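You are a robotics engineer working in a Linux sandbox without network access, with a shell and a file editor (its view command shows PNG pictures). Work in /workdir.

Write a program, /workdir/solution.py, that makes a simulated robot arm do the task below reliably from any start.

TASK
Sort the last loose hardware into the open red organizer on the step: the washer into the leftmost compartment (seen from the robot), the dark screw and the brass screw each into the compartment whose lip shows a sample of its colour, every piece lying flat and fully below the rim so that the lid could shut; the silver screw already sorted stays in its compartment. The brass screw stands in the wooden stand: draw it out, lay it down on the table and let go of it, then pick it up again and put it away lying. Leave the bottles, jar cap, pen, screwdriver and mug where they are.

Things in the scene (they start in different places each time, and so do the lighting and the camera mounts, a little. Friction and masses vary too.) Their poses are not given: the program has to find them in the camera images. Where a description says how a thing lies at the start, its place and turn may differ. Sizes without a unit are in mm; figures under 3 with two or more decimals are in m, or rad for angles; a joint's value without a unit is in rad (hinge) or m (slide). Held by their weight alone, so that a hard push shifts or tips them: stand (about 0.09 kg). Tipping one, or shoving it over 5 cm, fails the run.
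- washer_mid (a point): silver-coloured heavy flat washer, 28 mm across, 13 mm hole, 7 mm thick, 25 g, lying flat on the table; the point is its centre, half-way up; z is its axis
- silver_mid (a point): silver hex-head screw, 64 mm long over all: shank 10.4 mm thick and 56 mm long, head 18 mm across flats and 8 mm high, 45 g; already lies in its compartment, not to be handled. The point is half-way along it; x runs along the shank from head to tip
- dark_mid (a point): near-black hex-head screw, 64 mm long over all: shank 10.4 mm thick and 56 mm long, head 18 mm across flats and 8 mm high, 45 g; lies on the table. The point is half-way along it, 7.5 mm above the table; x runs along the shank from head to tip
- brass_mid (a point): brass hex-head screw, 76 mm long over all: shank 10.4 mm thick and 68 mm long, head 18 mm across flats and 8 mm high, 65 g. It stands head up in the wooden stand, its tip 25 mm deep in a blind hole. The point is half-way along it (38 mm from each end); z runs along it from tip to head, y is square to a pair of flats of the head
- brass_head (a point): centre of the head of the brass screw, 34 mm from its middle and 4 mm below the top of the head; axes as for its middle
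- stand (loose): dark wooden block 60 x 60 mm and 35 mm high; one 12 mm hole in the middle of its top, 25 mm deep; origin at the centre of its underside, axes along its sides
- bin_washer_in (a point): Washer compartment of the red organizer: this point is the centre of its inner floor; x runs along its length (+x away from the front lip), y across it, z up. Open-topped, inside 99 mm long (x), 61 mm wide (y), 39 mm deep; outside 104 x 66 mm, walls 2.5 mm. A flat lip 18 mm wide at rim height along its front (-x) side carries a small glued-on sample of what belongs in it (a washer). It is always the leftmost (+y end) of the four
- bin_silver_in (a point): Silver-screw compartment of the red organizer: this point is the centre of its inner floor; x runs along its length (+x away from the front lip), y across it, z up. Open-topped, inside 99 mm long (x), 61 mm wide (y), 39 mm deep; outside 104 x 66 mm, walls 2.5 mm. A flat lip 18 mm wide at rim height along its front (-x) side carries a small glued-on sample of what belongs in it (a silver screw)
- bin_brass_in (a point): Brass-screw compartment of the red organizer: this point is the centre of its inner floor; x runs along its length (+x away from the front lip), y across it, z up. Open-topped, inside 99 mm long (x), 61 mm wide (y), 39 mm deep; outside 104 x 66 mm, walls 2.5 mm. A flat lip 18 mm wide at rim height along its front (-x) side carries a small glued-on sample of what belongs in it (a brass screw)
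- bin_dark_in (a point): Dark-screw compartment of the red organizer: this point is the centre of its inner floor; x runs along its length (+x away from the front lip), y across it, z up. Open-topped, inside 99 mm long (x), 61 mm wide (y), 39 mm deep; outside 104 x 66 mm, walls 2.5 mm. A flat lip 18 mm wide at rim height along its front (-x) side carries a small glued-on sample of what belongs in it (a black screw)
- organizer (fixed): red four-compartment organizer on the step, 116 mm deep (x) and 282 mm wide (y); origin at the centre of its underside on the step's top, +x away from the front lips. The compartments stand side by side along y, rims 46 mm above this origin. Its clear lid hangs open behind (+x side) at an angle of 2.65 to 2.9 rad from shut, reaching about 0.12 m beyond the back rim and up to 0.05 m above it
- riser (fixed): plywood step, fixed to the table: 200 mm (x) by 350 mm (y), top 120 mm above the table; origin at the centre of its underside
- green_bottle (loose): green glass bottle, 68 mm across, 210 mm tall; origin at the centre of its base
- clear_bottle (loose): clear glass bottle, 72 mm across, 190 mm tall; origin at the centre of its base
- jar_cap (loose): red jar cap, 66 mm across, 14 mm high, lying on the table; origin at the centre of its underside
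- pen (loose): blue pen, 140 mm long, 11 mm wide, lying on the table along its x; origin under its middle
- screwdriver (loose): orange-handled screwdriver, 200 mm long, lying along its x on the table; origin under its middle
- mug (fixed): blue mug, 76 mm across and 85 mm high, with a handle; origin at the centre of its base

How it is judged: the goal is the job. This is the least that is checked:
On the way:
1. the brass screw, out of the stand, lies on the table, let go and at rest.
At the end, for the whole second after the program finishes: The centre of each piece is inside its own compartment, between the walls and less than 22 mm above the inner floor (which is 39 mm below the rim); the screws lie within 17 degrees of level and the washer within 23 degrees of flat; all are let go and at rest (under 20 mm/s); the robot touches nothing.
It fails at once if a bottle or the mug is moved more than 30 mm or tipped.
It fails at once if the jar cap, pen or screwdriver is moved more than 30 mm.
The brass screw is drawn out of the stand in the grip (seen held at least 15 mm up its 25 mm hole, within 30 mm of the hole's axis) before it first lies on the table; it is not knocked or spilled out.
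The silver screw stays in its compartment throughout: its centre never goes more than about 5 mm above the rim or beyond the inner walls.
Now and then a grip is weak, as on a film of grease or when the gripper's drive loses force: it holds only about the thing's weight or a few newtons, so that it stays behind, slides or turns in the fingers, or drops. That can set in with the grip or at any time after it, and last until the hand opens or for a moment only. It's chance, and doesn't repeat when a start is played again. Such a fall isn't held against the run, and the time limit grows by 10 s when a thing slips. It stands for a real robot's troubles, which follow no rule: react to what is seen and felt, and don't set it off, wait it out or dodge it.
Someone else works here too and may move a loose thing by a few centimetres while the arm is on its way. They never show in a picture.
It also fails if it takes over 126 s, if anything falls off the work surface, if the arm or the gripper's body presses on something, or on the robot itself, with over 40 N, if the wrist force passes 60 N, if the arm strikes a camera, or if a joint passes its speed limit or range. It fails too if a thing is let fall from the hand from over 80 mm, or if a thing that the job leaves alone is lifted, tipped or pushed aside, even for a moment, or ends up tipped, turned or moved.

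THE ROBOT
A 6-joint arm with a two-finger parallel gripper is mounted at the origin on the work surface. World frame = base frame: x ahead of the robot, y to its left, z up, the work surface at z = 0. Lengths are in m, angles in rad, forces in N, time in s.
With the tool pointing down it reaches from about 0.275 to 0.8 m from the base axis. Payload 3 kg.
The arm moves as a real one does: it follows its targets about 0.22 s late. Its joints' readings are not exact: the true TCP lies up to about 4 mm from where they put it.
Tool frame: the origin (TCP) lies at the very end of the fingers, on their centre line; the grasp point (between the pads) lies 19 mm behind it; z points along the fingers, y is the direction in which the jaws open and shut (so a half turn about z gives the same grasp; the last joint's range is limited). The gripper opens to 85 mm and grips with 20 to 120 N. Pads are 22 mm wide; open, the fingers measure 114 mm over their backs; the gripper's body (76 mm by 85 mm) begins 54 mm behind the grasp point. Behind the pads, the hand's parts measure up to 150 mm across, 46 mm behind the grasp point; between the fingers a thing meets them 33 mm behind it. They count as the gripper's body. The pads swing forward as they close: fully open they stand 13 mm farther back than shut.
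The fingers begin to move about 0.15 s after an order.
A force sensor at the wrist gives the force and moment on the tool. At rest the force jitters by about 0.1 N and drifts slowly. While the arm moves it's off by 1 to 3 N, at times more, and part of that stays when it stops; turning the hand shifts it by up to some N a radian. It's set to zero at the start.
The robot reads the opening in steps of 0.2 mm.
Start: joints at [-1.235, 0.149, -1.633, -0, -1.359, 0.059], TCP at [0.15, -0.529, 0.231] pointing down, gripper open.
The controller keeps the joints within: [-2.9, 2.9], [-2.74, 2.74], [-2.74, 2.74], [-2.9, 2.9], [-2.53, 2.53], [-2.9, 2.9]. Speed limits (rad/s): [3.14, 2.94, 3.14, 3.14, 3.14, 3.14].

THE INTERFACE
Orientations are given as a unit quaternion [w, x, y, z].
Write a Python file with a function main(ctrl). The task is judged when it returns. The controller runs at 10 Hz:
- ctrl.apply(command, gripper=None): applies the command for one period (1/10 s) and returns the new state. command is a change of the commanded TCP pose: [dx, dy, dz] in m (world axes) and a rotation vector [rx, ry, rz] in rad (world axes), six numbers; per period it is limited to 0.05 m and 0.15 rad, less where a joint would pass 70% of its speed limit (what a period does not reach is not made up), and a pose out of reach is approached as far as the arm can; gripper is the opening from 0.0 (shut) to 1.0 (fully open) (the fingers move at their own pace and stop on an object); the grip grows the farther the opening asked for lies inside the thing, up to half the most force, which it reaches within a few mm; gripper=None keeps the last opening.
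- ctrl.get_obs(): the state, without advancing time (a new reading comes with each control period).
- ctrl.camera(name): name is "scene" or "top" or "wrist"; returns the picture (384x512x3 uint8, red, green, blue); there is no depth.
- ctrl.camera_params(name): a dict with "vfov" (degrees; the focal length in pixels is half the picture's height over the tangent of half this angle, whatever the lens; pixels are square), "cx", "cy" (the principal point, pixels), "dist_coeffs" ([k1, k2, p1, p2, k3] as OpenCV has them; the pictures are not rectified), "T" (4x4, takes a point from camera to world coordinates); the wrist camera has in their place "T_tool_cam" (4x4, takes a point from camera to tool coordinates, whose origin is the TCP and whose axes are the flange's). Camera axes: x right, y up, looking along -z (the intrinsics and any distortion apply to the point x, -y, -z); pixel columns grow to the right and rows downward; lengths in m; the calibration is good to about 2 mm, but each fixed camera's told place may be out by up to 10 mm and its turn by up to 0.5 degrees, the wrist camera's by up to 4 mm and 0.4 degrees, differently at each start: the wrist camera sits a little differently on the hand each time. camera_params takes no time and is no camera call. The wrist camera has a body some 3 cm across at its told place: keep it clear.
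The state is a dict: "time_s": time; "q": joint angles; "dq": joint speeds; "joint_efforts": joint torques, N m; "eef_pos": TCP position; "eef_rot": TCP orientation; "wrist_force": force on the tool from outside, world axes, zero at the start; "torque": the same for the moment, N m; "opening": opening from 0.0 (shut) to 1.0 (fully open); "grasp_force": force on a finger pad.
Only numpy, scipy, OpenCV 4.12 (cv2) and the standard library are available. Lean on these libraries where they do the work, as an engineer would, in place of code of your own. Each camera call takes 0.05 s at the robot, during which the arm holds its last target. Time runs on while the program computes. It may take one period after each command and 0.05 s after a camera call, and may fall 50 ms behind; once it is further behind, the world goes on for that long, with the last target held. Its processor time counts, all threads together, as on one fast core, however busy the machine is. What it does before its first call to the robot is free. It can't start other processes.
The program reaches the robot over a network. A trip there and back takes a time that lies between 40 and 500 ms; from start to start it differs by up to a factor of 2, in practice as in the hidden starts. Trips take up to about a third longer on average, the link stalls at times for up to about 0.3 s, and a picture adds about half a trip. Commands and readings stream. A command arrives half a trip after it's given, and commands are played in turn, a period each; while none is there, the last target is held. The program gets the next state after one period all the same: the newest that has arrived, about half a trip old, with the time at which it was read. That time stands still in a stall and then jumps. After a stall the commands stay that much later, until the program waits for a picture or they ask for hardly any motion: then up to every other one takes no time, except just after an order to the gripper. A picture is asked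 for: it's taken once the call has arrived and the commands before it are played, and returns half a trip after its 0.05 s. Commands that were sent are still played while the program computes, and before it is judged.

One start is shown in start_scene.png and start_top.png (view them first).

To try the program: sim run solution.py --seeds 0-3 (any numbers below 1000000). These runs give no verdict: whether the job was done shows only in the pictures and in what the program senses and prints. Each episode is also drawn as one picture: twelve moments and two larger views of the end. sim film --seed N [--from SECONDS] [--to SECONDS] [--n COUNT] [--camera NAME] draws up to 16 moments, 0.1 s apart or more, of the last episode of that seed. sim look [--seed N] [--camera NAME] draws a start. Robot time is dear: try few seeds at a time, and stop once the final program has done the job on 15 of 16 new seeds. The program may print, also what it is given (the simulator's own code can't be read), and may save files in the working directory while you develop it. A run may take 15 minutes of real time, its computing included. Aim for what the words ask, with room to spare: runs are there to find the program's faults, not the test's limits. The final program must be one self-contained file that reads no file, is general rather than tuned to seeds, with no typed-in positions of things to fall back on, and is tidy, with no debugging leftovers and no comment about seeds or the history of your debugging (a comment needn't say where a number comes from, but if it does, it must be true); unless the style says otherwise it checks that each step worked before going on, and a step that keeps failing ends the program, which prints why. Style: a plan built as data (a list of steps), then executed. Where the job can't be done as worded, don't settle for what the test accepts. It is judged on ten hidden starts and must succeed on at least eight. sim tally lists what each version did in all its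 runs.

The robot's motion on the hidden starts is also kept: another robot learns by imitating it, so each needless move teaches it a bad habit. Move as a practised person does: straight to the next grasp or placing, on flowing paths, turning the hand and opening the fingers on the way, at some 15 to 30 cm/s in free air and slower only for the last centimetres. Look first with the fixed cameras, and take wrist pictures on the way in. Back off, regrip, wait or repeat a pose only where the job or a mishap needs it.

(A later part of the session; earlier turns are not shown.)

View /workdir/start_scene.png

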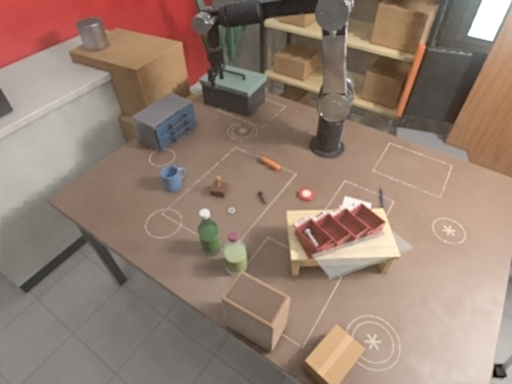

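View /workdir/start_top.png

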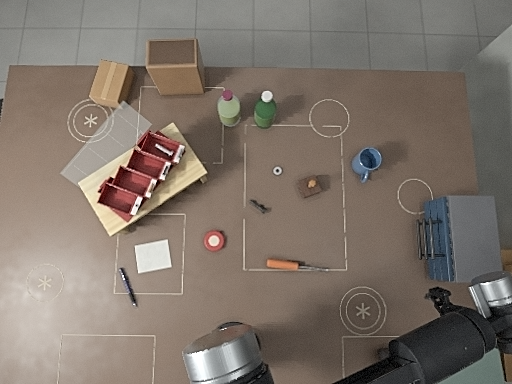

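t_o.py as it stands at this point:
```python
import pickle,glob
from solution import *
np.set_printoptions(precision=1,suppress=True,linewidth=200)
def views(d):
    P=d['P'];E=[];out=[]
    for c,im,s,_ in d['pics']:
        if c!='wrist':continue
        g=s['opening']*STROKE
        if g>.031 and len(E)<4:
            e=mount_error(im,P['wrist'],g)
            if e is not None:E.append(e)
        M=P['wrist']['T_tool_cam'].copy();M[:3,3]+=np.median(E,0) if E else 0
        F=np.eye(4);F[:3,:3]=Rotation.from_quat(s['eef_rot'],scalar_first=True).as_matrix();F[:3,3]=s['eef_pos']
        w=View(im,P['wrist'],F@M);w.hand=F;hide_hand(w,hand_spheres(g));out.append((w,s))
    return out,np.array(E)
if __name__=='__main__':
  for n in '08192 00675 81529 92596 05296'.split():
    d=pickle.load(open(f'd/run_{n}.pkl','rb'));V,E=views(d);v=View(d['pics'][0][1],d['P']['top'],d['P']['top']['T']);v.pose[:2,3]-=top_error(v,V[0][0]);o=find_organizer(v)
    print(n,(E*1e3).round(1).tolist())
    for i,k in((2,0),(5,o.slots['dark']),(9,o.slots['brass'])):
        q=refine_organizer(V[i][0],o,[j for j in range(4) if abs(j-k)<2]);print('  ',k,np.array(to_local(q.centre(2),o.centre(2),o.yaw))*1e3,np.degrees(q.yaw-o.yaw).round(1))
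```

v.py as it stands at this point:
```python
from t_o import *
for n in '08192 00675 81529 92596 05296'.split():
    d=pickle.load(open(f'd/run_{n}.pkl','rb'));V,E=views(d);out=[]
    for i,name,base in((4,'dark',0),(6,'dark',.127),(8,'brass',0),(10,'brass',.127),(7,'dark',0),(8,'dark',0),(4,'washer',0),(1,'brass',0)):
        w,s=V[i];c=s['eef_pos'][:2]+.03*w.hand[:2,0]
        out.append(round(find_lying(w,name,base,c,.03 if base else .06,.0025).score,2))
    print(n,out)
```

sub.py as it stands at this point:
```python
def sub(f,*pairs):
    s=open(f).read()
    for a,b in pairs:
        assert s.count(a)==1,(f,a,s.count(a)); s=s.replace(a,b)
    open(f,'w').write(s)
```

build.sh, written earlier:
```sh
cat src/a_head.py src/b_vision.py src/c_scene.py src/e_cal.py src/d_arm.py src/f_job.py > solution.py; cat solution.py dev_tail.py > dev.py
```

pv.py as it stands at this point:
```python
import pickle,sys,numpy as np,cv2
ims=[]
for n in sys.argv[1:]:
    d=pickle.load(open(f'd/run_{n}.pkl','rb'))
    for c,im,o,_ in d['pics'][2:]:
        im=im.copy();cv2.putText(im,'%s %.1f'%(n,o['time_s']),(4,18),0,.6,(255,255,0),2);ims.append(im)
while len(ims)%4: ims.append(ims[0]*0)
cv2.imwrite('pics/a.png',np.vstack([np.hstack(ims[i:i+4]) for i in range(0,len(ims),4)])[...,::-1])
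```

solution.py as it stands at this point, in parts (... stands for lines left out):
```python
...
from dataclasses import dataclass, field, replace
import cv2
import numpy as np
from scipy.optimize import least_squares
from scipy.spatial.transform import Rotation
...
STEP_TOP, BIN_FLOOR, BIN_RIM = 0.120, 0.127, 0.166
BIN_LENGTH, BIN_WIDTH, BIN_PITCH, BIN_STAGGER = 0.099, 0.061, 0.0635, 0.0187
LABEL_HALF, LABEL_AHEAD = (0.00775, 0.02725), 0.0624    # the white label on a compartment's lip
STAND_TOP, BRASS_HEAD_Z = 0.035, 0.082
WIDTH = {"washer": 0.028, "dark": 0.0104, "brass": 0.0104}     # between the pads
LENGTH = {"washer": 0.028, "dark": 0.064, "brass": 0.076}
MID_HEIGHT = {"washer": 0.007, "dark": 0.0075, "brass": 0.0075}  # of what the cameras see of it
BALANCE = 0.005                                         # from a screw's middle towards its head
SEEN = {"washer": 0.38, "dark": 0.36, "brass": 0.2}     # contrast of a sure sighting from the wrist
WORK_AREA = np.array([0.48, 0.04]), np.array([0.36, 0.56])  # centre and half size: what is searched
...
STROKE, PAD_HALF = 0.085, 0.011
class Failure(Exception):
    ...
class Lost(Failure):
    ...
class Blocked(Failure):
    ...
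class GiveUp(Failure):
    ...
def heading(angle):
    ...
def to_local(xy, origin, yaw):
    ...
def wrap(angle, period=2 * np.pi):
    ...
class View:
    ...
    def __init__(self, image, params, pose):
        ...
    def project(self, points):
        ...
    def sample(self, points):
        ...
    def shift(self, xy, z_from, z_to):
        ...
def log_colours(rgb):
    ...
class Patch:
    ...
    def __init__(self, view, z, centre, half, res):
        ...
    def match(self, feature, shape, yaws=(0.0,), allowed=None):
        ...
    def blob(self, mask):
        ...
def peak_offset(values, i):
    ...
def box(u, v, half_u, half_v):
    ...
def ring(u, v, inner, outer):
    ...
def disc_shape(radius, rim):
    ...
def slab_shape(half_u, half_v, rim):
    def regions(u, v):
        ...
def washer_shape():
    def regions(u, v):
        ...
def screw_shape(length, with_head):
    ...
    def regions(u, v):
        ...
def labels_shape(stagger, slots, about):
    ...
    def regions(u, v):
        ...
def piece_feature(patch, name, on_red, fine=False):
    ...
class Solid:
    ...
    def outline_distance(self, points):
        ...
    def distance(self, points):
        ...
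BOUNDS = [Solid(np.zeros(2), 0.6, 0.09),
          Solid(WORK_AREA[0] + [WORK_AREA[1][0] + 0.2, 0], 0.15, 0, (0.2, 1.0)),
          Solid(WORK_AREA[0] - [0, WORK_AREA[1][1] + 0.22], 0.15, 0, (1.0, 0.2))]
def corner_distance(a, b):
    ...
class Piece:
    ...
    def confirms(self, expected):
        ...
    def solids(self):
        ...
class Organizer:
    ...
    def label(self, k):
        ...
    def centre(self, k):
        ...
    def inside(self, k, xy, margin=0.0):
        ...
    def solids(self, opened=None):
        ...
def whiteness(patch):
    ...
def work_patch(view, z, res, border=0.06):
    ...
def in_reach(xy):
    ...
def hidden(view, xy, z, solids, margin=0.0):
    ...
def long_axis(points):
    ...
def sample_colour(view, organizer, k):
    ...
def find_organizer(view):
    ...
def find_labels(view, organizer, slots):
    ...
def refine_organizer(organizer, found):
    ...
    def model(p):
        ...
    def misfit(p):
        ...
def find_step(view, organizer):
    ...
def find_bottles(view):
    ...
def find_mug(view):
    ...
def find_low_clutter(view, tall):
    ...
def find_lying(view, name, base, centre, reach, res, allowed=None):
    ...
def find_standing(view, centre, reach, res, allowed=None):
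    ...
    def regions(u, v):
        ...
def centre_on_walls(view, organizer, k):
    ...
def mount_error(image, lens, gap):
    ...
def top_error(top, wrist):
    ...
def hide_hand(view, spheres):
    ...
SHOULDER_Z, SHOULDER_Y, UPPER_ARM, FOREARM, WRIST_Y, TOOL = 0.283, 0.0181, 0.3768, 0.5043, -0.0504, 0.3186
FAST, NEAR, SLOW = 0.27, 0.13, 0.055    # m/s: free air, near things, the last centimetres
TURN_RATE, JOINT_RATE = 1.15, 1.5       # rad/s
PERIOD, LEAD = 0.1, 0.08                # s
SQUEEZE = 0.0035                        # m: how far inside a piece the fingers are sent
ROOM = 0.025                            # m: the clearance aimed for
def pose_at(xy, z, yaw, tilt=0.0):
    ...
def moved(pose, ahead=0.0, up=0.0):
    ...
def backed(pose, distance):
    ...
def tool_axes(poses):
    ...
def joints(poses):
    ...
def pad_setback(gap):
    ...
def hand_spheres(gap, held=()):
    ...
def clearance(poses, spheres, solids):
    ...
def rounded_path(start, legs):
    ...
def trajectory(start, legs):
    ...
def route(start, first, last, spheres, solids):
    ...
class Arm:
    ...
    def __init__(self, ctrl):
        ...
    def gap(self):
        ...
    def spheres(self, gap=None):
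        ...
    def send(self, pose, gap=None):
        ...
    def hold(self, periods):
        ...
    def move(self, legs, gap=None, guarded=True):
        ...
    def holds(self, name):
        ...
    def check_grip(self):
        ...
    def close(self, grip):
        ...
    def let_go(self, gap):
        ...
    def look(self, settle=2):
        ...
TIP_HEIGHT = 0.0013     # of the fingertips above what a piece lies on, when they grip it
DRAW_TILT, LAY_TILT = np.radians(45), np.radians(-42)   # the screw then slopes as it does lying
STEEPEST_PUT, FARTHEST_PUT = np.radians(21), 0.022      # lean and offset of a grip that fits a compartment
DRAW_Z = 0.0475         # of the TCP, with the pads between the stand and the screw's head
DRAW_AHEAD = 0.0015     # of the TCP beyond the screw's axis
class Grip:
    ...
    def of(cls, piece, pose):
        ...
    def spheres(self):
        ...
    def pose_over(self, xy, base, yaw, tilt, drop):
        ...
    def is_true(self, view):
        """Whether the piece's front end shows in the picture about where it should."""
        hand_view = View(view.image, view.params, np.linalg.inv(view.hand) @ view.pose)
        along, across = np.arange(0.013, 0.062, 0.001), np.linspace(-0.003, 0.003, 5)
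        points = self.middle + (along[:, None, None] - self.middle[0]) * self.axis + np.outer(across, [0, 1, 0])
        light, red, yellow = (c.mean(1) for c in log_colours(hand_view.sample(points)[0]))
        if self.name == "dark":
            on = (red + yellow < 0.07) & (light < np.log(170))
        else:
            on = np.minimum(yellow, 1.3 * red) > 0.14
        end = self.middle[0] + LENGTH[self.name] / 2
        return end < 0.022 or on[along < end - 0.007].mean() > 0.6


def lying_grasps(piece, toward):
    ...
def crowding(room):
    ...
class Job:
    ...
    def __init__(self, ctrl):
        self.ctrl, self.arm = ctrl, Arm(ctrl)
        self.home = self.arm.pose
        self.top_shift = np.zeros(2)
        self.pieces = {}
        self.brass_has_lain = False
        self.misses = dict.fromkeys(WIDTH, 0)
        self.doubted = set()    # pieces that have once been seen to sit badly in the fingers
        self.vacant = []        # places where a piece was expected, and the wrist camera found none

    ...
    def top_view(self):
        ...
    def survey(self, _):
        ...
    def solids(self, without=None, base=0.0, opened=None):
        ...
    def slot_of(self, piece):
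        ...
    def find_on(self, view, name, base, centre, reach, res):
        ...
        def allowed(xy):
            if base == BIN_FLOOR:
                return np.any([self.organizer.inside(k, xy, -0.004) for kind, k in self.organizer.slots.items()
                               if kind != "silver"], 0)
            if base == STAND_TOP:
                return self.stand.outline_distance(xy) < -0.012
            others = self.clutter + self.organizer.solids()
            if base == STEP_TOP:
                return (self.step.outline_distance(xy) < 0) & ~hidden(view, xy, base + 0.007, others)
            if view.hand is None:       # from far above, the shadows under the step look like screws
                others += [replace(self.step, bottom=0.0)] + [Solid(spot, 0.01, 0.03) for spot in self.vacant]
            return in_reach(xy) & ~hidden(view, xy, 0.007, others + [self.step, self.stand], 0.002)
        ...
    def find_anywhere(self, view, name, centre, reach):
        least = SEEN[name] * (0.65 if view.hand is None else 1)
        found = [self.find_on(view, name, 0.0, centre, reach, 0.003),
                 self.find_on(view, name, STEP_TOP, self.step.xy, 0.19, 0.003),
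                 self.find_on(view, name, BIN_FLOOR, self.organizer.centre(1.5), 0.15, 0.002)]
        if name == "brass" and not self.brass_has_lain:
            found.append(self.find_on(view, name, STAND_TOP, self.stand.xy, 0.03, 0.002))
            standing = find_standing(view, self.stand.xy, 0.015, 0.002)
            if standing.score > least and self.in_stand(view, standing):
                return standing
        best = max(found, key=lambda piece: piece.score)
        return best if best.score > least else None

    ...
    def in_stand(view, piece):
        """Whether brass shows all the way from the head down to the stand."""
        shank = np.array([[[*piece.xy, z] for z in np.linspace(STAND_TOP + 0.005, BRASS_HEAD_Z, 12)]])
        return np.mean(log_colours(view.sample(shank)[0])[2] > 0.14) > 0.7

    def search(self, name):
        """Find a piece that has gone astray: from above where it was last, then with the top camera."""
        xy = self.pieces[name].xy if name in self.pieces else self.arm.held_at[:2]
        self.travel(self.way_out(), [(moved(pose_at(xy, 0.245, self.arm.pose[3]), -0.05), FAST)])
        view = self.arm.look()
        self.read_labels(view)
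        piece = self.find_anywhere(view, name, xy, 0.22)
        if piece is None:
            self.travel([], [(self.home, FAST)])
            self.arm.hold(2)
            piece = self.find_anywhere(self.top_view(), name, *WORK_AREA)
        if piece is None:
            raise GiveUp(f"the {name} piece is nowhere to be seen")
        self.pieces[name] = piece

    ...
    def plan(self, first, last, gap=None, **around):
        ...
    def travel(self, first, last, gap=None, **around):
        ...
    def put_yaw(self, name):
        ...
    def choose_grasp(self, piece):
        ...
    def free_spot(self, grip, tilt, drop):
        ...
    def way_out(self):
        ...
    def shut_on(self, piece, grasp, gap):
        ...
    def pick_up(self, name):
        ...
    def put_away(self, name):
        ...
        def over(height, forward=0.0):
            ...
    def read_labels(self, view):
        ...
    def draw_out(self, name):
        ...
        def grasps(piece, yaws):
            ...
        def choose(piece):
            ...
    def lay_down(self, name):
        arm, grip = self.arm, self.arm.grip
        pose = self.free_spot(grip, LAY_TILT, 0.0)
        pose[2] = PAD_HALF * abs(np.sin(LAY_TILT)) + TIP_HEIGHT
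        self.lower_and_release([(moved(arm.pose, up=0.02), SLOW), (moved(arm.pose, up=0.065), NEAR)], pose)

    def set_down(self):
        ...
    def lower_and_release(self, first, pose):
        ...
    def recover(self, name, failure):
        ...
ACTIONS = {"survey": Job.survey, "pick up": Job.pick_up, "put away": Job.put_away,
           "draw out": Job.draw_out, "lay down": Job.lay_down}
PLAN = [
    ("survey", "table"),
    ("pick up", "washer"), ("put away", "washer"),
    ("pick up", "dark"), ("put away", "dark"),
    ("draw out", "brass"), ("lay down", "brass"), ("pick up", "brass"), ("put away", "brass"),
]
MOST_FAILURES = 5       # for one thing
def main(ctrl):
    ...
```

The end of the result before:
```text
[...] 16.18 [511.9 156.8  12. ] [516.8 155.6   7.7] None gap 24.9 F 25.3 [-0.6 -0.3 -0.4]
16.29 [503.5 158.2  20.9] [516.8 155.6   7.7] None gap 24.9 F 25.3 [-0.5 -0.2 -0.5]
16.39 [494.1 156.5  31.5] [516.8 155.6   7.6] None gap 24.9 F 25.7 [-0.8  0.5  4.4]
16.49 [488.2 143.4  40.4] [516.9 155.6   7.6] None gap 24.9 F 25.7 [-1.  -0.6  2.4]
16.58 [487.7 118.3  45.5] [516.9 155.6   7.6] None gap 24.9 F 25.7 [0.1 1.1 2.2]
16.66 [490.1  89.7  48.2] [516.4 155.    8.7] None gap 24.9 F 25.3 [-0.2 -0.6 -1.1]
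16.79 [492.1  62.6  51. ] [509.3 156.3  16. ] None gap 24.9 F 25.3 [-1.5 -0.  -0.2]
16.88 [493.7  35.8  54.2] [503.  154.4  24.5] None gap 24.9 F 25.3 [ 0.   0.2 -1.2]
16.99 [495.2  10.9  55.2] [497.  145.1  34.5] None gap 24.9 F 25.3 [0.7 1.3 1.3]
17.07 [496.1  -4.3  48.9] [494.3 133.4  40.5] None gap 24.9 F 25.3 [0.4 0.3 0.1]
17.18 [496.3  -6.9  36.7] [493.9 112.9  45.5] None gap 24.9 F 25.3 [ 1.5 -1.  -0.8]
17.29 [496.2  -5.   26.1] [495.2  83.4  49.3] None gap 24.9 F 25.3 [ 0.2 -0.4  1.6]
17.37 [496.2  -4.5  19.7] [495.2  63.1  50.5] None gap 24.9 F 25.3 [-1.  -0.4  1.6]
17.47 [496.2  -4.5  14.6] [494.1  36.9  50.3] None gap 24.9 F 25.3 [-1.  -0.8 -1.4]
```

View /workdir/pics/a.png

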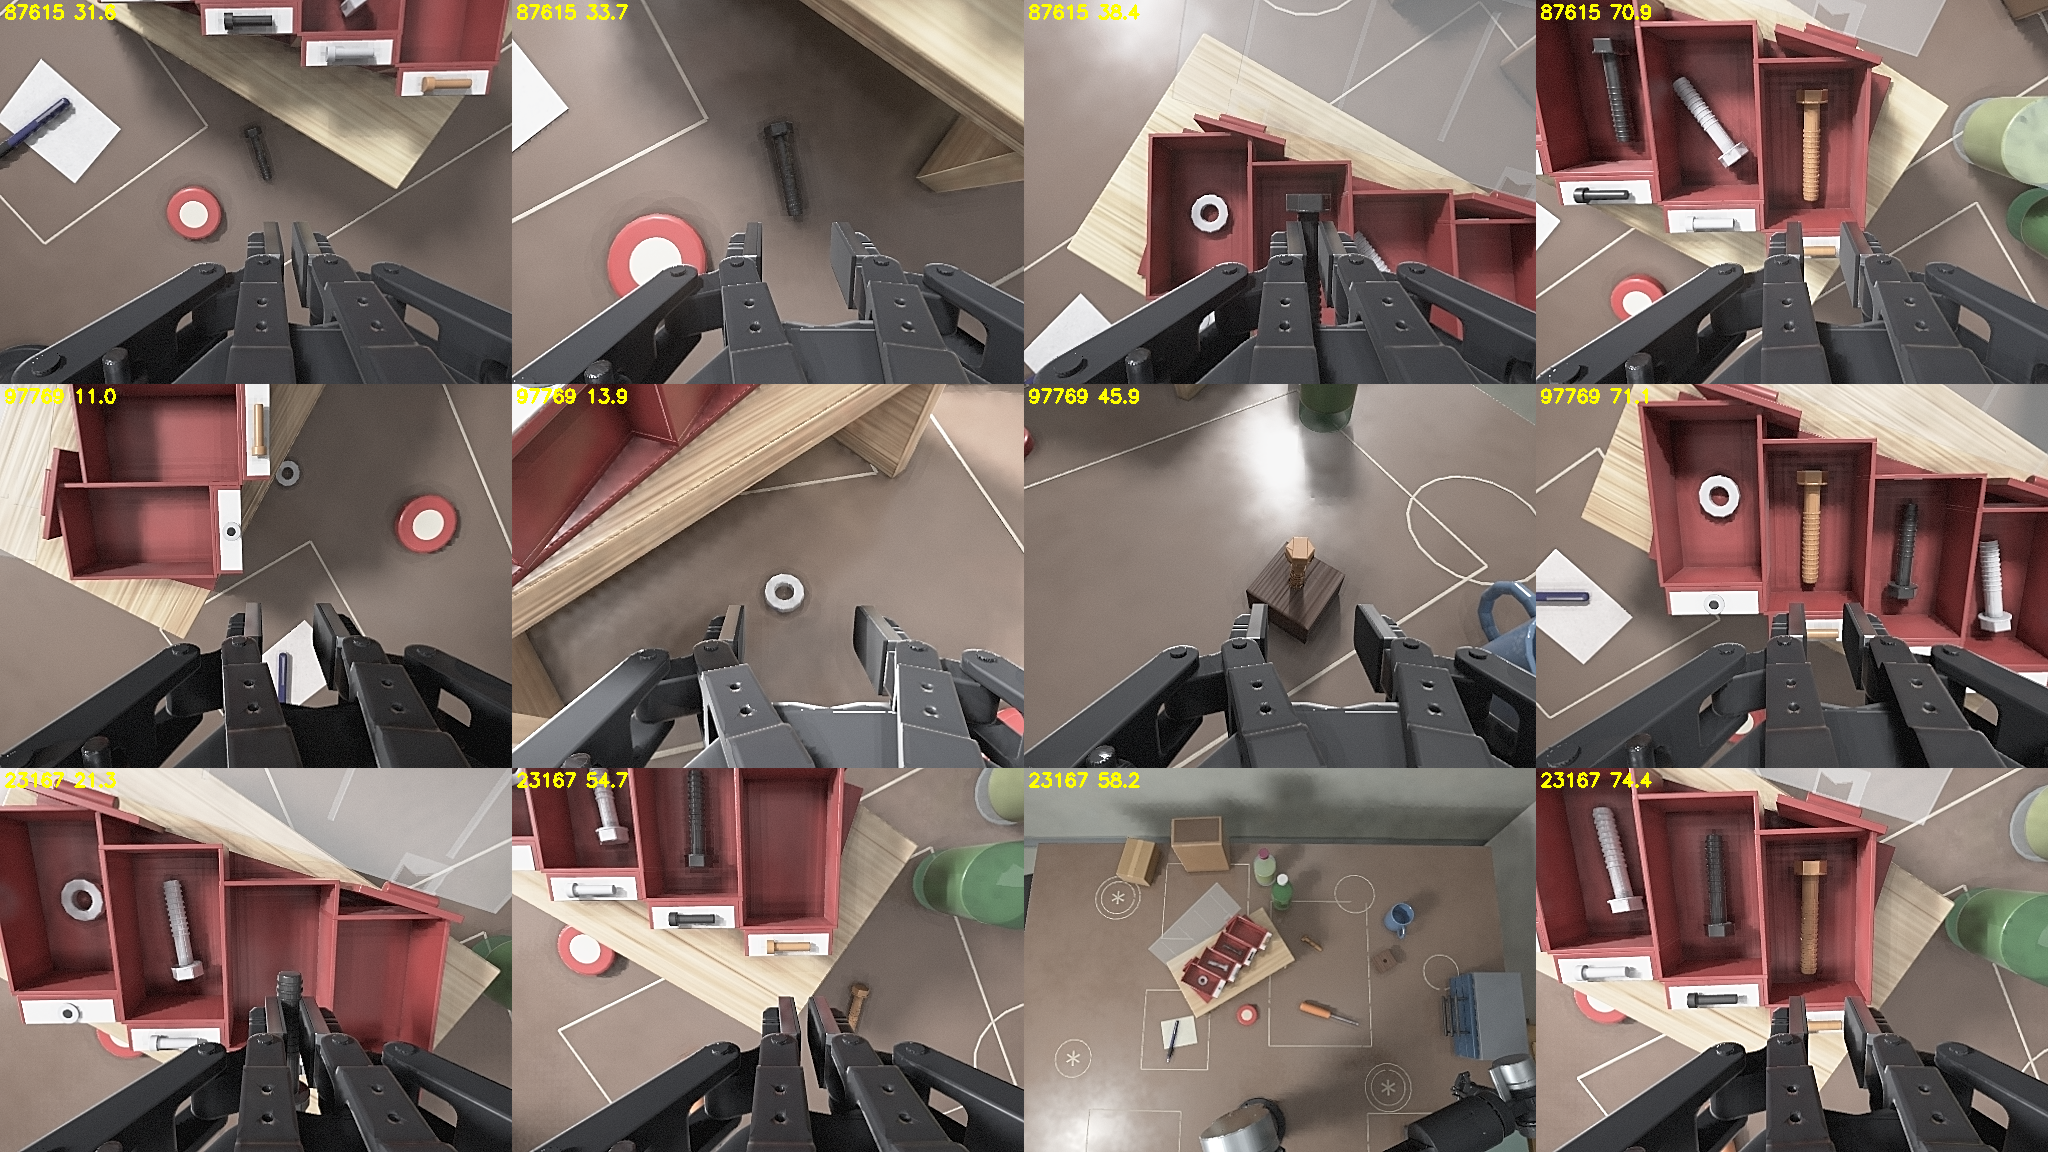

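```bash
cd /workdir; cat > v.py <<'E'
from t_o import *
cap = 0.045, lambda u, v: [(ring(u, v, 0.022, 0.033), ring(u, v, 0.035, 0.045)),(ring(u, v, 0.022, 0.033), np.hypot(u, v) - 0.016)]
for n in '87615 97769 23167'.split():
    d=pickle.load(open(f'd/run_{n}.pkl','rb'));V,E=views(d);v=View(d['pics'][0][1],d['P']['top'],d['P']['top']['T']);v.pose[:2,3]-=top_error(v,V[0][0])
    p=Patch(v,.014,np.array([.38,.06]),.15,.002);c=p.match(p.red,cap)[0];print(n,c*1e3)
    for w,s in V:
        p=Patch(w,.014,c,.07,.001);xy,_,sc=p.match(p.red,cap)
        if sc>.3 and p.seen[np.linalg.norm(p.xy-xy,axis=-1)<.034].all(): print('  cap %.1f'%s['time_s'],(xy-c)*1e3,round(sc,2))
for n in '08192 00675 81529 92596 05296 87615 97769 23167 13239'.split():
    d=pickle.load(open(f'd/run_{n}.pkl','rb'));V,E=views(d)
    for w,s in V:
        if .6<w.hand[2,0]<.8 and abs(s['opening']*STROKE-.04)<.001:
            q=find_standing(w,s['eef_pos'][:2]+.065*w.hand[:2,0]/.707,.06,.001)
            print(n,round(q.score,2),np.round(log_colours(w.sample(np.array([[[*q.xy, z] for z in np.linspace(.04,.082,12)]]))[0])[2][0]*100))
E
python3 v.py; sim film --seed 4 --from 28.9 --to 36.5 --n 16 --camera top
```

```text
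87615 [359.4  88.3]
  cap 10.7 [-3.4  6.7] 0.44
  cap 31.6 [-4.1  6.7] 0.44
  cap 42.7 [-3.4  7.9] 0.45
97769 [383.9  42. ]
  cap 11.0 [-3.2  7.4] 0.47
  cap 60.5 [-2.7  6.8] 0.39
23167 [350.5  46.2]
  cap 25.3 [-2.4 -2.3] 0.39
08192 0.32 [24. 23. 33. 24. 25. 20. 20. 35. 18. 22. 23. 22.]
00675 0.33 [19. 21. 20. 22. 29. 32. 30. 26. 21. 16. 22. 22.]
81529 0.32 [25. 30. 25. 26. 26. 28. 24. 26. 23. 22. 24. 24.]
92596 0.33 [29. 28. 17. 25. 29. 26. 26. 29. 21. 22. 23. 23.]
05296 0.28 [24. 21. 24. 26. 29. 32. 20. 28. 33. 16. 18. 17.]
87615 0.3 [18. 16. 24. 20. 19. 20. 18. 30. 17. 21. 21. 21.]
97769 0.25 [20. 23. 23. 28. 28. 25. 25. 26. 21. 15. 15. 14.]
23167 0.35 [43. 20. 32. 21. 26. 27. 23. 28. 30. 24. 22. 23.]
13239 0.31 [25. 24. 27. 29. 28. 22. 24. 36. 17. 21. 22. 21.]
picture: /workdir/pics/part_2_4.png
```

```bash
cd /workdir; cat > v.py <<'E'
from t_o import *
R=[]
for n,c in (('87615',(.535,-.291)),('97769',(.572,-.299)),('23167',(.525,-.414))):
    d=pickle.load(open(f'd/run_{n}.pkl','rb'));V,E=views(d);row=[]
    VV=[(w,s) for w,s in V]+[(View(p[1],d['P']['top'],d['P']['top']['T']),p[2]) for p in d['pics'] if p[0]=='top']
    for w,s in VV:
        x,y=np.meshgrid(np.arange(-.06,.06,.0005),np.arange(-.06,.06,.0005));im,seen=w.sample(np.dstack([x+c[0],y+c[1],x*0+.035]))
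        if seen[80:160,80:160].mean()>.3:
            im=im.astype(np.uint8);cv2.drawMarker(im,(120,120),(0,255,0));cv2.putText(im,'%.0f'%s['time_s'],(4,18),0,.6,(255,255,0),2);row.append(im)
    R.append(np.hstack((row+[row[0]*0]*8)[:8]))
cv2.imwrite('pics/a.png',np.vstack(R)[...,::-1])
E
python3 v.py
```

View /workdir/pics/a.png

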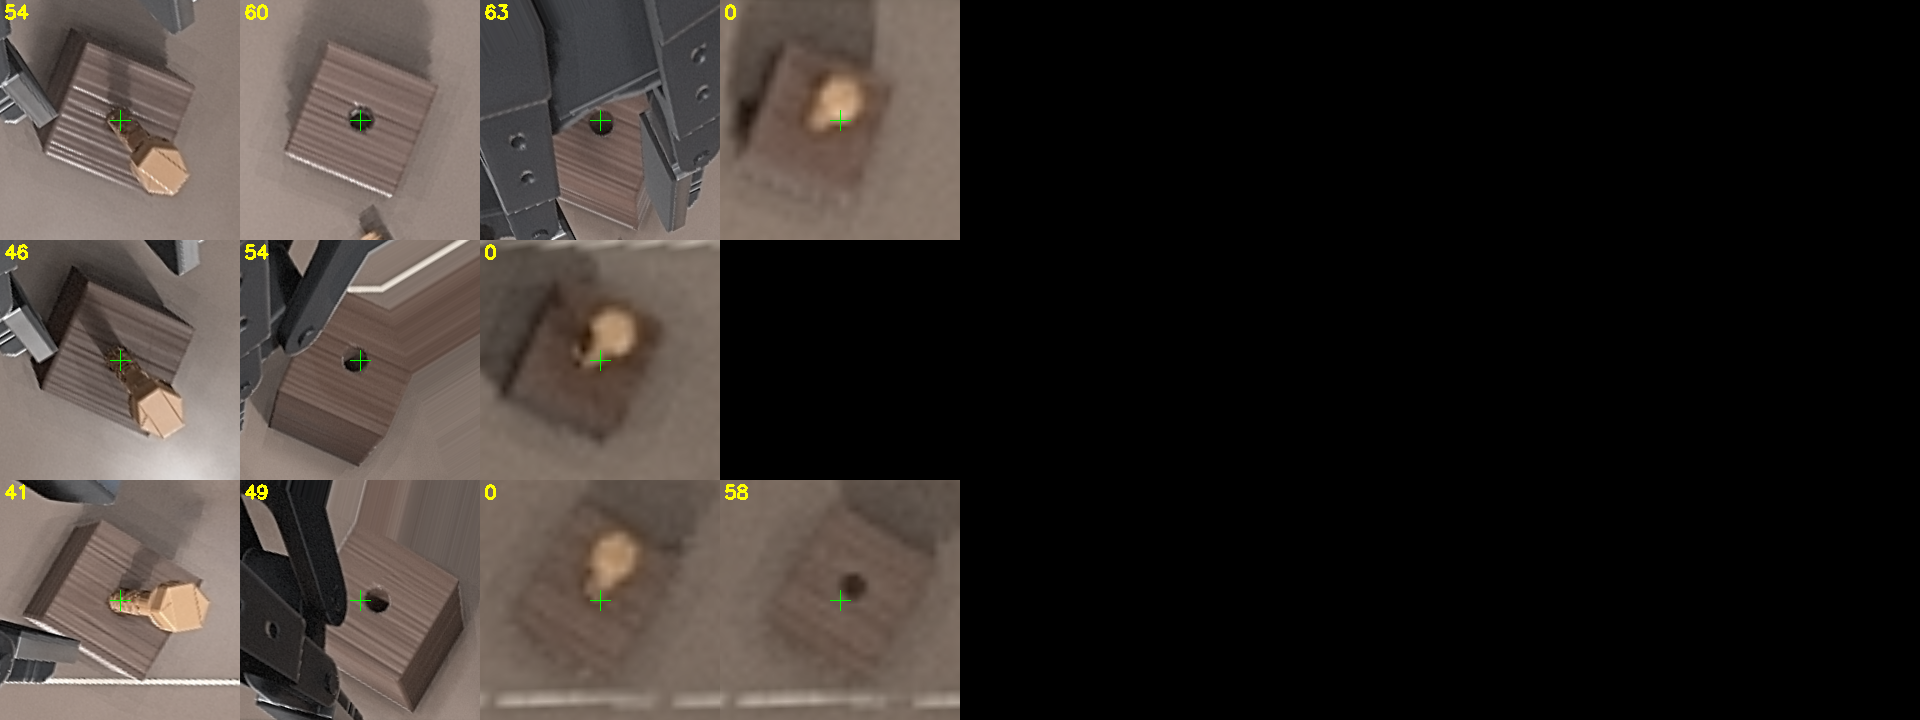

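```bash
cd /workdir; python3 - <<'E'
from sub import sub
sub('src/f_job.py',
('''        light, red, yellow = (c.mean(1) for c in log_colours(hand_view.sample(points)[0]))
        if self.name == "dark":
            on = (red + yellow < 0.07) & (light < np.log(170))
        else:
            on = np.minimum(yellow, 1.3 * red) > 0.14
        end = self.middle[0] + LENGTH[self.name] / 2
''','''        _, red, yellow = (c.mean(1) for c in log_colours(hand_view.sample(points)[0]))
        on = red < 0.27 if self.name == "dark" else yellow > 0.09
        end = self.middle[0] + LENGTH[self.name] / 2
'''),
('''"""Whether the piece's front end shows in the picture about where it should."""''','''"""Whether a screw's front end shows where it should, against the red of a compartment."""'''),
("(moved(arm.pose, up=0.02), SLOW), (moved(arm.pose, up=0.065), NEAR)","(moved(arm.pose, up=0.02), SLOW), (moved(arm.pose, up=0.08), NEAR)"),
("self.arm.pose[3]), -0.05), FAST)","self.arm.pose[3]), -0.07), FAST)"),
("(self.step.outline_distance(xy) < 0) &","(self.step.outline_distance(xy) < -0.008) &"),
("find_standing(view, self.stand.xy, 0.015, 0.002)","find_standing(view, self.stand.xy, 0.05, 0.002)"),
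("[2] > 0.14) > 0.7","[2] > 0.125) > 0.7"),
('''        self.pieces = {}
''','''        self.organizer = self.step = self.stand = None
        self.clutter = []       # solids that stay where they are
        self.pieces = {}        # by name, but for the one in the hand
        self.source = None      # that one, as it lay
'''))
E
sh build.sh; sed -n '/^# -* job/,$p' solution.py; awk 'length>120' solution.py | wc -l
```

```text
# --------------------------------------------------------------------------------------- job

TIP_HEIGHT = 0.0013     # of the fingertips above what a piece lies on, when they grip it
DRAW_TILT, LAY_TILT = np.radians(45), np.radians(-42)   # the screw then slopes as it does lying
STEEPEST_PUT, FARTHEST_PUT = np.radians(21), 0.022      # lean and offset of a grip that fits a compartment
DRAW_Z = 0.0475         # of the TCP, with the pads between the stand and the screw's head
DRAW_AHEAD = 0.0015     # of the TCP beyond the screw's axis


@dataclass
class Grip:
    """How a piece sits in the hand: its middle and its axis in the tool frame."""
    name: str
    middle: np.ndarray
    axis: np.ndarray
    tilt: float

    @classmethod
    def of(cls, piece, pose):
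        axes = tool_axes(pose)
        if piece.standing:
            middle, axis = np.r_[piece.xy, BRASS_HEAD_Z - 0.034], np.array([0, 0, 1.0])
        else:
            middle, axis = np.r_[piece.xy, piece.base + 0.007], np.r_[heading(pose[3]), 0]
        return cls(piece.name, (middle - pose[:3]) @ axes * [1, 0, 1], axis @ axes, pose[4])

    def spheres(self):
        if self.name == "washer":
            return [(*(self.middle + s * 0.008 * self.axis), 0.007) for s in (-1, 1)]
        half = LENGTH[self.name] / 2 - 0.006
        return [(*(self.middle + s * half * self.axis), 0.008) for s in np.linspace(-1, 1, 7)]

    def pose_over(self, xy, base, yaw, tilt, drop):
        """The hand pose that holds the piece's middle over xy, `drop` higher than it would lie."""
        pose = pose_at(xy, base + 0.007 + drop, yaw, tilt)
        pose[:3] -= tool_axes(pose) @ self.middle
        return pose

    def is_true(self, view):
        """Whether a screw's front end shows where it should, against the red of a compartment."""
        hand_view = View(view.image, view.params, np.linalg.inv(view.hand) @ view.pose)
        along, across = np.arange(0.013, 0.062, 0.001), np.linspace(-0.003, 0.003, 5)
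        points = self.middle + (along[:, None, None] - self.middle[0]) * self.axis + np.outer(across, [0, 1, 0])
        _, red, yellow = (c.mean(1) for c in log_colours(hand_view.sample(points)[0]))
        on = red < 0.27 if self.name == "dark" else yellow > 0.09
        end = self.middle[0] + LENGTH[self.name] / 2
        return end < 0.022 or on[along < end - 0.007].mean() > 0.6


def lying_grasps(piece, toward):
    """Grasps of a lying piece as (poses, awkwardness, least opening).

    The plain one is from straight above at the balance point.  For tight places the hand may
    lean, take a screw nearer one end, or meet it askew, in which case the jaws turn it.
    """
    tilts = np.radians([0, -10, 10, -20, 20, -32, 32, -44, 44])
    if piece.name == "washer":
        turn, tilt = (a.ravel() for a in np.meshgrid(np.radians(np.arange(-170, 171, 10)), tilts))
        yaw, skew, along, balance = toward + turn, 0 * turn, 0 * turn, 0.0
    else:
        end = LENGTH[piece.name] / 2
        half, skew, tilt, along = (a.ravel() for a in np.meshgrid(
            [-np.pi, 0, np.pi], np.radians([0, -14, 14, -28, 28]), tilts, [-BALANCE, 0.012, end - 0.012, 0.005 - end]))
        yaw, balance = toward + wrap(piece.yaw - toward, np.pi) + half + skew, -BALANCE
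    z = piece.base + TIP_HEIGHT + 0.009 * abs(np.sin(tilt)) - pad_setback(WIDTH[piece.name])
    poses = np.c_[piece.xy + np.outer(along, heading(piece.yaw)), z, yaw, tilt]
    on_head = along < -FARTHEST_PUT
    regrip = (abs(tilt) > STEEPEST_PUT) | (abs(along) > FARTHEST_PUT)
    awkwardness = 4 * (abs(skew) + abs(tilt)) + 150 * abs(along - balance) + 2 * regrip
    opening = WIDTH[piece.name] + 0.007 + 0.010 * on_head + 2 * PAD_HALF * abs(np.tan(skew))
    return moved(poses, PAD_HALF * np.sin(tilt)), awkwardness, opening


def crowding(room):
    """What it costs, in radians of turning, to have less room than is aimed for."""
    return 8 * (np.maximum(ROOM - room, 0) / ROOM) ** 2


class Job:
    """What is known of the table, and the steps that the plan is made of."""

    def __init__(self, ctrl):
        self.ctrl, self.arm = ctrl, Arm(ctrl)
        self.home = self.arm.pose
        self.top_shift = np.zeros(2)
        self.organizer = self.step = self.stand = None
        self.clutter = []       # solids that stay where they are
        self.pieces = {}        # by name, but for the one in the hand
        self.source = None      # that one, as it lay
        self.brass_has_lain = False
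        self.misses = dict.fromkeys(WIDTH, 0)
        self.doubted = set()    # pieces that have once been seen to sit badly in the fingers
        self.vacant = []        # places where a piece was expected, and the wrist camera found none

    # -- what is where

    def top_view(self):
        params = self.ctrl.camera_params("top")
        view = View(self.ctrl.camera("top"), params, params["T"])
        view.pose[:2, 3] -= self.top_shift
        return view

    def survey(self, _):
        """Map the table from the top camera, lined up with the wrist camera."""
        view = self.top_view()
        self.top_shift += top_error(view, self.arm.look(0))
        view.pose[:2, 3] = self.ctrl.camera_params("top")["T"][:2, 3] - self.top_shift
        self.organizer = find_organizer(view)
        self.step, self.clutter = find_step(view, self.organizer)
        self.clutter += find_bottles(view) + find_mug(view)
        self.clutter += find_low_clutter(view, self.clutter + [self.step] + self.organizer.solids())
        known = self.clutter + [self.step] + self.organizer.solids()
        brass = find_standing(view, *WORK_AREA, 0.003, lambda xy: in_reach(xy) & ~hidden(view, xy, BRASS_HEAD_Z, known))
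        self.stand = Solid(brass.xy, STAND_TOP, 0.042)
        self.pieces = {"brass": brass}
        for name in ("washer", "dark"):
            self.pieces[name] = self.find_on(view, name, 0.0, *WORK_AREA, 0.003)
        for name, piece in self.pieces.items():
            if piece.score < SEEN[name] / 2:
                raise Failure(f"the {name} piece is not in the top picture")

    def solids(self, without=None, base=0.0, opened=None):
        """Everything in the hand's way, but for one piece and the surface that is worked on."""
        solids = self.clutter + self.organizer.solids(opened) + BOUNDS
        solids += [s for s in (self.step, self.stand) if not 0 <= base - s.top < 0.01]
        return solids + [s for name, piece in self.pieces.items() if name != without for s in piece.solids()]

    def slot_of(self, piece):
        inside = [k for k in range(4) if piece.base == BIN_FLOOR and self.organizer.inside(k, piece.xy)]
        return inside[0] if inside else None

    def find_on(self, view, name, base, centre, reach, res):
        """Look for a piece on one kind of surface: table, stand, step or compartment floors."""
        def allowed(xy):
            if base == BIN_FLOOR:
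                return np.any([self.organizer.inside(k, xy, -0.004) for kind, k in self.organizer.slots.items()
                               if kind != "silver"], 0)
            if base == STAND_TOP:
                return self.stand.outline_distance(xy) < -0.012
            others = self.clutter + self.organizer.solids()
            if base == STEP_TOP:
                return (self.step.outline_distance(xy) < -0.008) & ~hidden(view, xy, base + 0.007, others)
            if view.hand is None:       # from far above, the shadows under the step look like screws
                others += [replace(self.step, bottom=0.0)] + [Solid(spot, 0.01, 0.03) for spot in self.vacant]
            return in_reach(xy) & ~hidden(view, xy, 0.007, others + [self.step, self.stand], 0.002)
        return find_lying(view, name, base, centre, reach, res, allowed)

    def find_anywhere(self, view, name, centre, reach):
        least = SEEN[name] * (0.65 if view.hand is None else 1)
        found = [self.find_on(view, name, 0.0, centre, reach, 0.003),
                 self.find_on(view, name, STEP_TOP, self.step.xy, 0.19, 0.003),
                 self.find_on(view, name, BIN_FLOOR, self.organizer.centre(1.5), 0.15, 0.002)]
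        if name == "brass" and not self.brass_has_lain:
            found.append(self.find_on(view, name, STAND_TOP, self.stand.xy, 0.03, 0.002))
            standing = find_standing(view, self.stand.xy, 0.05, 0.002)
            if standing.score > least and self.in_stand(view, standing):
                return standing
        best = max(found, key=lambda piece: piece.score)
        return best if best.score > least else None

    @staticmethod
    def in_stand(view, piece):
        """Whether brass shows all the way from the head down to the stand."""
        shank = np.array([[[*piece.xy, z] for z in np.linspace(STAND_TOP + 0.005, BRASS_HEAD_Z, 12)]])
        return np.mean(log_colours(view.sample(shank)[0])[2] > 0.125) > 0.7

    def search(self, name):
        """Find a piece that has gone astray: from above where it was last, then with the top camera."""
        xy = self.pieces[name].xy if name in self.pieces else self.arm.held_at[:2]
        self.travel(self.way_out(), [(moved(pose_at(xy, 0.245, self.arm.pose[3]), -0.07), FAST)])
        view = self.arm.look()
        self.read_labels(view)
        piece = self.find_anywhere(view, name, xy, 0.22)
        if piece is None:
            self.travel([], [(self.home, FAST)])
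            self.arm.hold(2)
            piece = self.find_anywhere(self.top_view(), name, *WORK_AREA)
        if piece is None:
            raise GiveUp(f"the {name} piece is nowhere to be seen")
        self.pieces[name] = piece

    # -- moving

    def plan(self, first, last, gap=None, **around):
        return route(self.arm.pose, first, last, self.arm.spheres(gap), self.solids(**around))

    def travel(self, first, last, gap=None, **around):
        self.arm.move(self.plan(first, last, gap, **around), gap)

    def put_yaw(self, name):
        """Screws go lengthwise into a compartment; the washer is wider, so the jaws go lengthwise."""
        return self.organizer.yaw - (np.pi / 2 if name == "washer" else 0)

    def choose_grasp(self, piece):
        """(grasp, opening, viewpoint) with room to spare and the least turning of the hand."""
        poses, cost, opening = lying_grasps(piece, self.put_yaw(piece.name))
        cost += abs(poses[:, 3] - self.arm.pose[3]) + abs(poses[:, 3] - self.put_yaw(piece.name))
        solids = self.solids(piece.name, piece.base, self.slot_of(piece))
        best = np.inf, None
        for batch in np.split(np.argsort(cost), [8, 40, 120, 280]):
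            for spare, extra in ((0.022, 0.0), (0.013, 0.7)):
                if cost[batch[0]] + extra >= best[0]:
                    continue
                gap = WIDTH[piece.name] + spare
                stages = [backed(poses[batch], distance) for distance in (0, 0.035, 0.075)]
                room = np.min([clearance(stage, hand_spheres(gap), solids) for stage in stages], 0)
                fine = joints(stages[0])[1] & joints(stages[-1])[1] & (room > 0.001) & (opening[batch] < gap)
                total = np.where(fine, cost[batch] + extra + crowding(room), np.inf)
                if total.min() < best[0]:
                    best = total.min(), (poses[batch[total.argmin()]], gap)
        if best[1] is None:
            raise GiveUp("there is no room for the hand at the piece")
        grasp, gap = best[1]
        views = np.array([moved(backed(grasp, distance), -back) for distance in (0.075, 0.12) for back in (0.025, 0)])
        cost = crowding(clearance(views, hand_spheres(gap), solids)) + 10 * ~joints(views)[1]
        return grasp, gap, views[np.argmin(cost + 0.1 * np.arange(len(views)))]

    def free_spot(self, grip, tilt, drop):
        """A hand pose that lays the piece on open table, where it can be picked up again."""
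        here = self.arm.pose
        goal = pose_at(self.organizer.label(self.organizer.slots[grip.name]), BIN_RIM, self.put_yaw(grip.name))
        xs, ys = np.meshgrid(np.arange(0.34, 0.70, 0.03), np.arange(-0.42, 0.10, 0.03))
        spots = np.c_[xs.ravel(), ys.ravel()]
        solids = self.solids(grip.name)
        spots = spots[np.min([s.outline_distance(spots) for s in solids], 0) > 0.055]
        spots = spots[np.argsort(np.linalg.norm(spots - here[:2], axis=1))[:40]]
        if not len(spots):
            raise Failure("there is no free place on the table")
        poses = np.vstack([grip.pose_over((0, 0), 0.0, yaw, tilt, drop) + np.pad(spots, ((0, 0), (0, 3)))
                           for yaw in here[3] + np.radians([0, -25, 25, -50, 50, -80, 80])])
        q, fine = joints(poses)
        cost = abs(q - joints(here[None])[0]).max(1) + 0.5 * abs(poses[:, 3] - here[3]) \
            + 0.5 * abs(poses[:, 3] - goal[3]) + np.where(fine, 0, np.inf) \
            + 4 * sum(np.linalg.norm(poses[:, :2] - end[:2], axis=1) for end in (here, here, goal))
        best = np.inf, None
        for batch in np.array_split(np.argsort(cost), 7):
            if cost[batch[0]] >= best[0]:
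                break
            room = np.minimum(clearance(poses[batch], self.arm.spheres(0.034), solids),
                              clearance(poses[batch] * [1, 1, 1, 1, 0], hand_spheres(0.034), solids)) - 0.008
            total = np.where(room > 0, cost[batch] + crowding(room), np.inf)
            if total.min() < best[0]:
                best = total.min(), poses[batch[total.argmin()]]
        if best[1] is None:
            raise Failure("there is no free place on the table")
        return best[1]

    def way_out(self):
        """Legs that take the fingers straight up if they are down among things."""
        pose = self.arm.pose
        if any(self.organizer.inside(k, pose) for k in range(4)) and pose[2] < BIN_RIM + 0.01:
            return [(moved(pose, up=BIN_RIM + 0.04 - pose[2]), NEAR)]
        on_step = self.step.outline_distance(pose) < 0
        return [(backed(pose, 0.045), NEAR)] if pose[2] < 0.06 + on_step * STEP_TOP else []

    def shut_on(self, piece, grasp, gap):
        try:
            self.arm.close(Grip.of(piece, grasp))
        except Failure:
            self.misses[piece.name] += 1
            self.arm.let_go(gap)
            raise
        self.source = self.pieces.pop(piece.name)

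    # -- the steps

    def pick_up(self, name):
        piece = self.pieces[name]
        grasp, gap, viewpoint = self.choose_grasp(piece)
        above = self.arm.pose[2] > viewpoint[2] + 0.03
        last = [(moved(viewpoint, up=0.03), FAST), (viewpoint, NEAR)] if above else [(viewpoint, FAST)]
        self.travel(self.way_out(), last, gap, opened=self.slot_of(piece))
        piece = self.find_on(self.arm.look(), name, piece.base, piece.xy, 0.06, 0.0025)
        if not piece.confirms(self.pieces[name].xy):
            self.vacant.append(self.pieces[name].xy)
            raise Lost("the piece is not where it was")
        self.pieces[name] = piece
        self.brass_has_lain |= name == "brass" and piece.base == 0
        grasp, gap, _ = self.choose_grasp(piece)
        grasp = moved(grasp, up=-0.001 * min(self.misses[name], 2))
        depth = 0.06 if piece.base == BIN_FLOOR else 0.04
        self.travel([], [(backed(grasp, depth), NEAR), (backed(grasp, 0.015), NEAR), (grasp, SLOW)],
                    gap, without=name, base=piece.base, opened=self.slot_of(piece))
        self.shut_on(piece, grasp, gap)

    def put_away(self, name):
        arm, grip, k = self.arm, self.arm.grip, self.organizer.slots[name]
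        if name == "brass" and not self.brass_has_lain:
            raise Failure("it has not lain on the table yet")
        if abs(grip.tilt) > STEEPEST_PUT or abs(grip.middle[0]) > FARTHEST_PUT:
            raise Failure("this grip does not fit into the compartment")
        tilt = 0.0 if name == "washer" else grip.tilt
        drop = 0.006 + 0.014 * abs(np.sin(grip.tilt - tilt))

        def over(height, forward=0.0):
            xy = self.organizer.centre(k) - forward * heading(self.organizer.yaw)
            return grip.pose_over(xy, BIN_FLOOR, self.put_yaw(name), tilt, drop + height)

        # In over the compartment's own lip, so that the piece never passes above another one.
        height = 0.08 if clearance(over(0.08, 0.085)[None], arm.spheres(), self.clutter)[0] > ROOM else 0.11
        self.travel(self.way_out(), [(over(height, 0.085), FAST), (over(height, 0.03), FAST), (over(0.075), NEAR)],
                    opened=self.slot_of(self.source))
        if name == "washer":
            self.read_labels(arm.look())
        else:
            view = arm.look(1)
            self.organizer = centre_on_walls(view, self.organizer, k)
            if name not in self.doubted and not grip.is_true(view):
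                self.doubted.add(name)
                raise Failure("the screw has turned or slid in the fingers")
        arm.move([(over(0.05), NEAR), (over(0.02), NEAR), (over(0.0), SLOW)])
        self.pieces[name] = Piece(name, self.organizer.centre(k), self.organizer.yaw, BIN_FLOOR)
        arm.let_go(WIDTH[name] + 0.008)
        outside = moved(over(0.10), 0.045) if name == "washer" else over(0.08, 0.04)
        arm.move([(over(0.06), NEAR), (outside, NEAR)], guarded=False)
        view = arm.look(2 if name == "washer" else 0)
        if name == "washer":
            self.read_labels(view)
        piece = self.find_on(view, name, BIN_FLOOR, self.organizer.centre(k), 0.035, 0.002)
        if not piece.confirms(self.organizer.centre(k)) or self.slot_of(piece) != k:
            raise Lost("the piece is not lying in its compartment")
        self.pieces[name] = piece

    def read_labels(self, view):
        """Fix the organizer's place from close by, and confirm the colours of the samples in sight."""
        labels = find_labels(view, self.organizer, (1, 2, 3))
        self.organizer = refine_organizer(self.organizer, labels)
        slots = self.organizer.slots
        for k in labels:
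            darkness, yellowness = sample_colour(view, self.organizer, k)
            believed = next(name for name in slots if slots[name] == k)
            if yellowness > 0.09:
                seen = "brass"
            elif darkness > 0.65:
                seen = "dark"
            else:       # silver, or a dark sample with a glint on it
                seen = "silver" if believed == "brass" else believed
            slots[seen], slots[believed] = k, slots[seen]

    def draw_out(self, name):
        arm = self.arm

        def grasps(piece, yaws):
            return np.array([moved(pose_at(piece.xy, DRAW_Z, yaw, DRAW_TILT), DRAW_AHEAD) for yaw in yaws])

        def choose(piece):
            poses = grasps(piece, arm.pose[3] + np.radians(np.arange(-200, 201, 10)))
            solids = self.solids(name, STAND_TOP)
            room = np.min([clearance(moved(poses, *shift), hand_spheres(0.04), solids)
                           for shift in ((0, 0), (-0.04, 0.03), (-0.065, 0.08))], 0) - 0.008
            q, fine = joints(poses)
            cost = abs(q - joints(arm.pose[None])[0]).max(1) + 0.5 * abs(poses[:, 3] - self.put_yaw(name))
            cost = np.where(fine & joints(moved(poses, -0.065, 0.08))[1] & (room > -0.005), cost + crowding(room), np.inf)
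            if cost.min() == np.inf:
                raise Failure("there is no room for the hand at the stand")
            return poses[cost.argmin()]

        viewpoint = moved(choose(self.pieces[name]), -0.065, 0.08)
        self.travel(self.way_out(), [(moved(viewpoint, -0.01, 0.03), FAST), (viewpoint, NEAR)], 0.04)
        view = arm.look()
        piece = find_standing(view, self.stand.xy, 0.06, 0.001)
        if not piece.confirms(self.stand.xy) or not self.in_stand(view, piece):
            raise Lost("the screw is not standing where it was")
        self.pieces[name], self.stand.xy = piece, piece.xy
        grasp = choose(piece)
        self.travel([], [(moved(grasp, -0.035, 0.028), NEAR), (moved(grasp, -0.012, 0.010), NEAR), (grasp, SLOW)],
                    without=name, base=STAND_TOP)
        self.shut_on(piece, grasp, 0.04)

    def lay_down(self, name):
        arm, grip = self.arm, self.arm.grip
        pose = self.free_spot(grip, LAY_TILT, 0.0)
        pose[2] = PAD_HALF * abs(np.sin(LAY_TILT)) + TIP_HEIGHT
        self.lower_and_release([(moved(arm.pose, up=0.02), SLOW), (moved(arm.pose, up=0.08), NEAR)], pose)

    def set_down(self):
        """Put a piece that sits badly in the fingers on the table, from high enough if it hangs."""
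        grip = self.arm.grip
        hang = LENGTH[grip.name] / 2 if grip.name in self.doubted else 0.002
        self.lower_and_release(self.way_out(), self.free_spot(grip, grip.tilt, hang))

    def lower_and_release(self, first, pose):
        grip = self.arm.grip
        try:
            self.travel(first, [(moved(pose, up=0.05), FAST), (moved(pose, up=0.022), NEAR), (pose, SLOW)])
        except Blocked:
            if self.arm.pose[2] > 0.07 or np.linalg.norm((self.arm.pose - pose)[:2]) > 0.02:
                raise
        axes = tool_axes(pose)
        self.pieces[grip.name] = Piece(grip.name, (pose[:3] + axes @ grip.middle)[:2], pose[3] + np.pi)
        self.arm.let_go(WIDTH[grip.name] + 0.022)

    def recover(self, name, failure):
        """Sort out a failed step; returns the action to go on with, or None if the piece is home."""
        arm = self.arm
        if arm.grip:
            self.set_down()
        elif name not in self.pieces and np.linalg.norm(
                arm.held_at - [*self.source.xy, self.source.base]) < 0.05 + self.source.standing * 0.04:
            self.pieces[name] = self.source
        elif name not in self.pieces or isinstance(failure, Lost):
            self.search(name)
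            if self.slot_of(self.pieces[name]) == self.organizer.slots[name]:
                return None
        return "draw out" if self.pieces[name].standing else "pick up"


ACTIONS = {"survey": Job.survey, "pick up": Job.pick_up, "put away": Job.put_away,
           "draw out": Job.draw_out, "lay down": Job.lay_down}

PLAN = [
    ("survey", "table"),
    ("pick up", "washer"), ("put away", "washer"),
    ("pick up", "dark"), ("put away", "dark"),
    ("draw out", "brass"), ("lay down", "brass"), ("pick up", "brass"), ("put away", "brass"),
]
MOST_FAILURES = 5       # for one thing


def main(ctrl):
    job, failures, index, pending = Job(ctrl), {}, 0, None
    while index < len(PLAN):
        action, name = PLAN[index]
        try:
            if pending and action != "survey":
                resume = job.recover(name, pending)
                index = PLAN.index((resume, name)) if resume else PLAN.index(("put away", name)) + 1
            else:
                ACTIONS[action](job, name)
                index += 1
            pending = None
        except Failure as failure:
            pending = failure
            failures[name] = failures.get(name, 0) + 1
            print(f"{job.arm.state['time_s']:.1f} s, {action} {name}: {failure}")
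            if isinstance(failure, GiveUp) or failures[name] >= MOST_FAILURES:
                print(f"Stopping: '{action} {name}' cannot be done.")
                return
    print("All three pieces lie in their compartments.")
1
```

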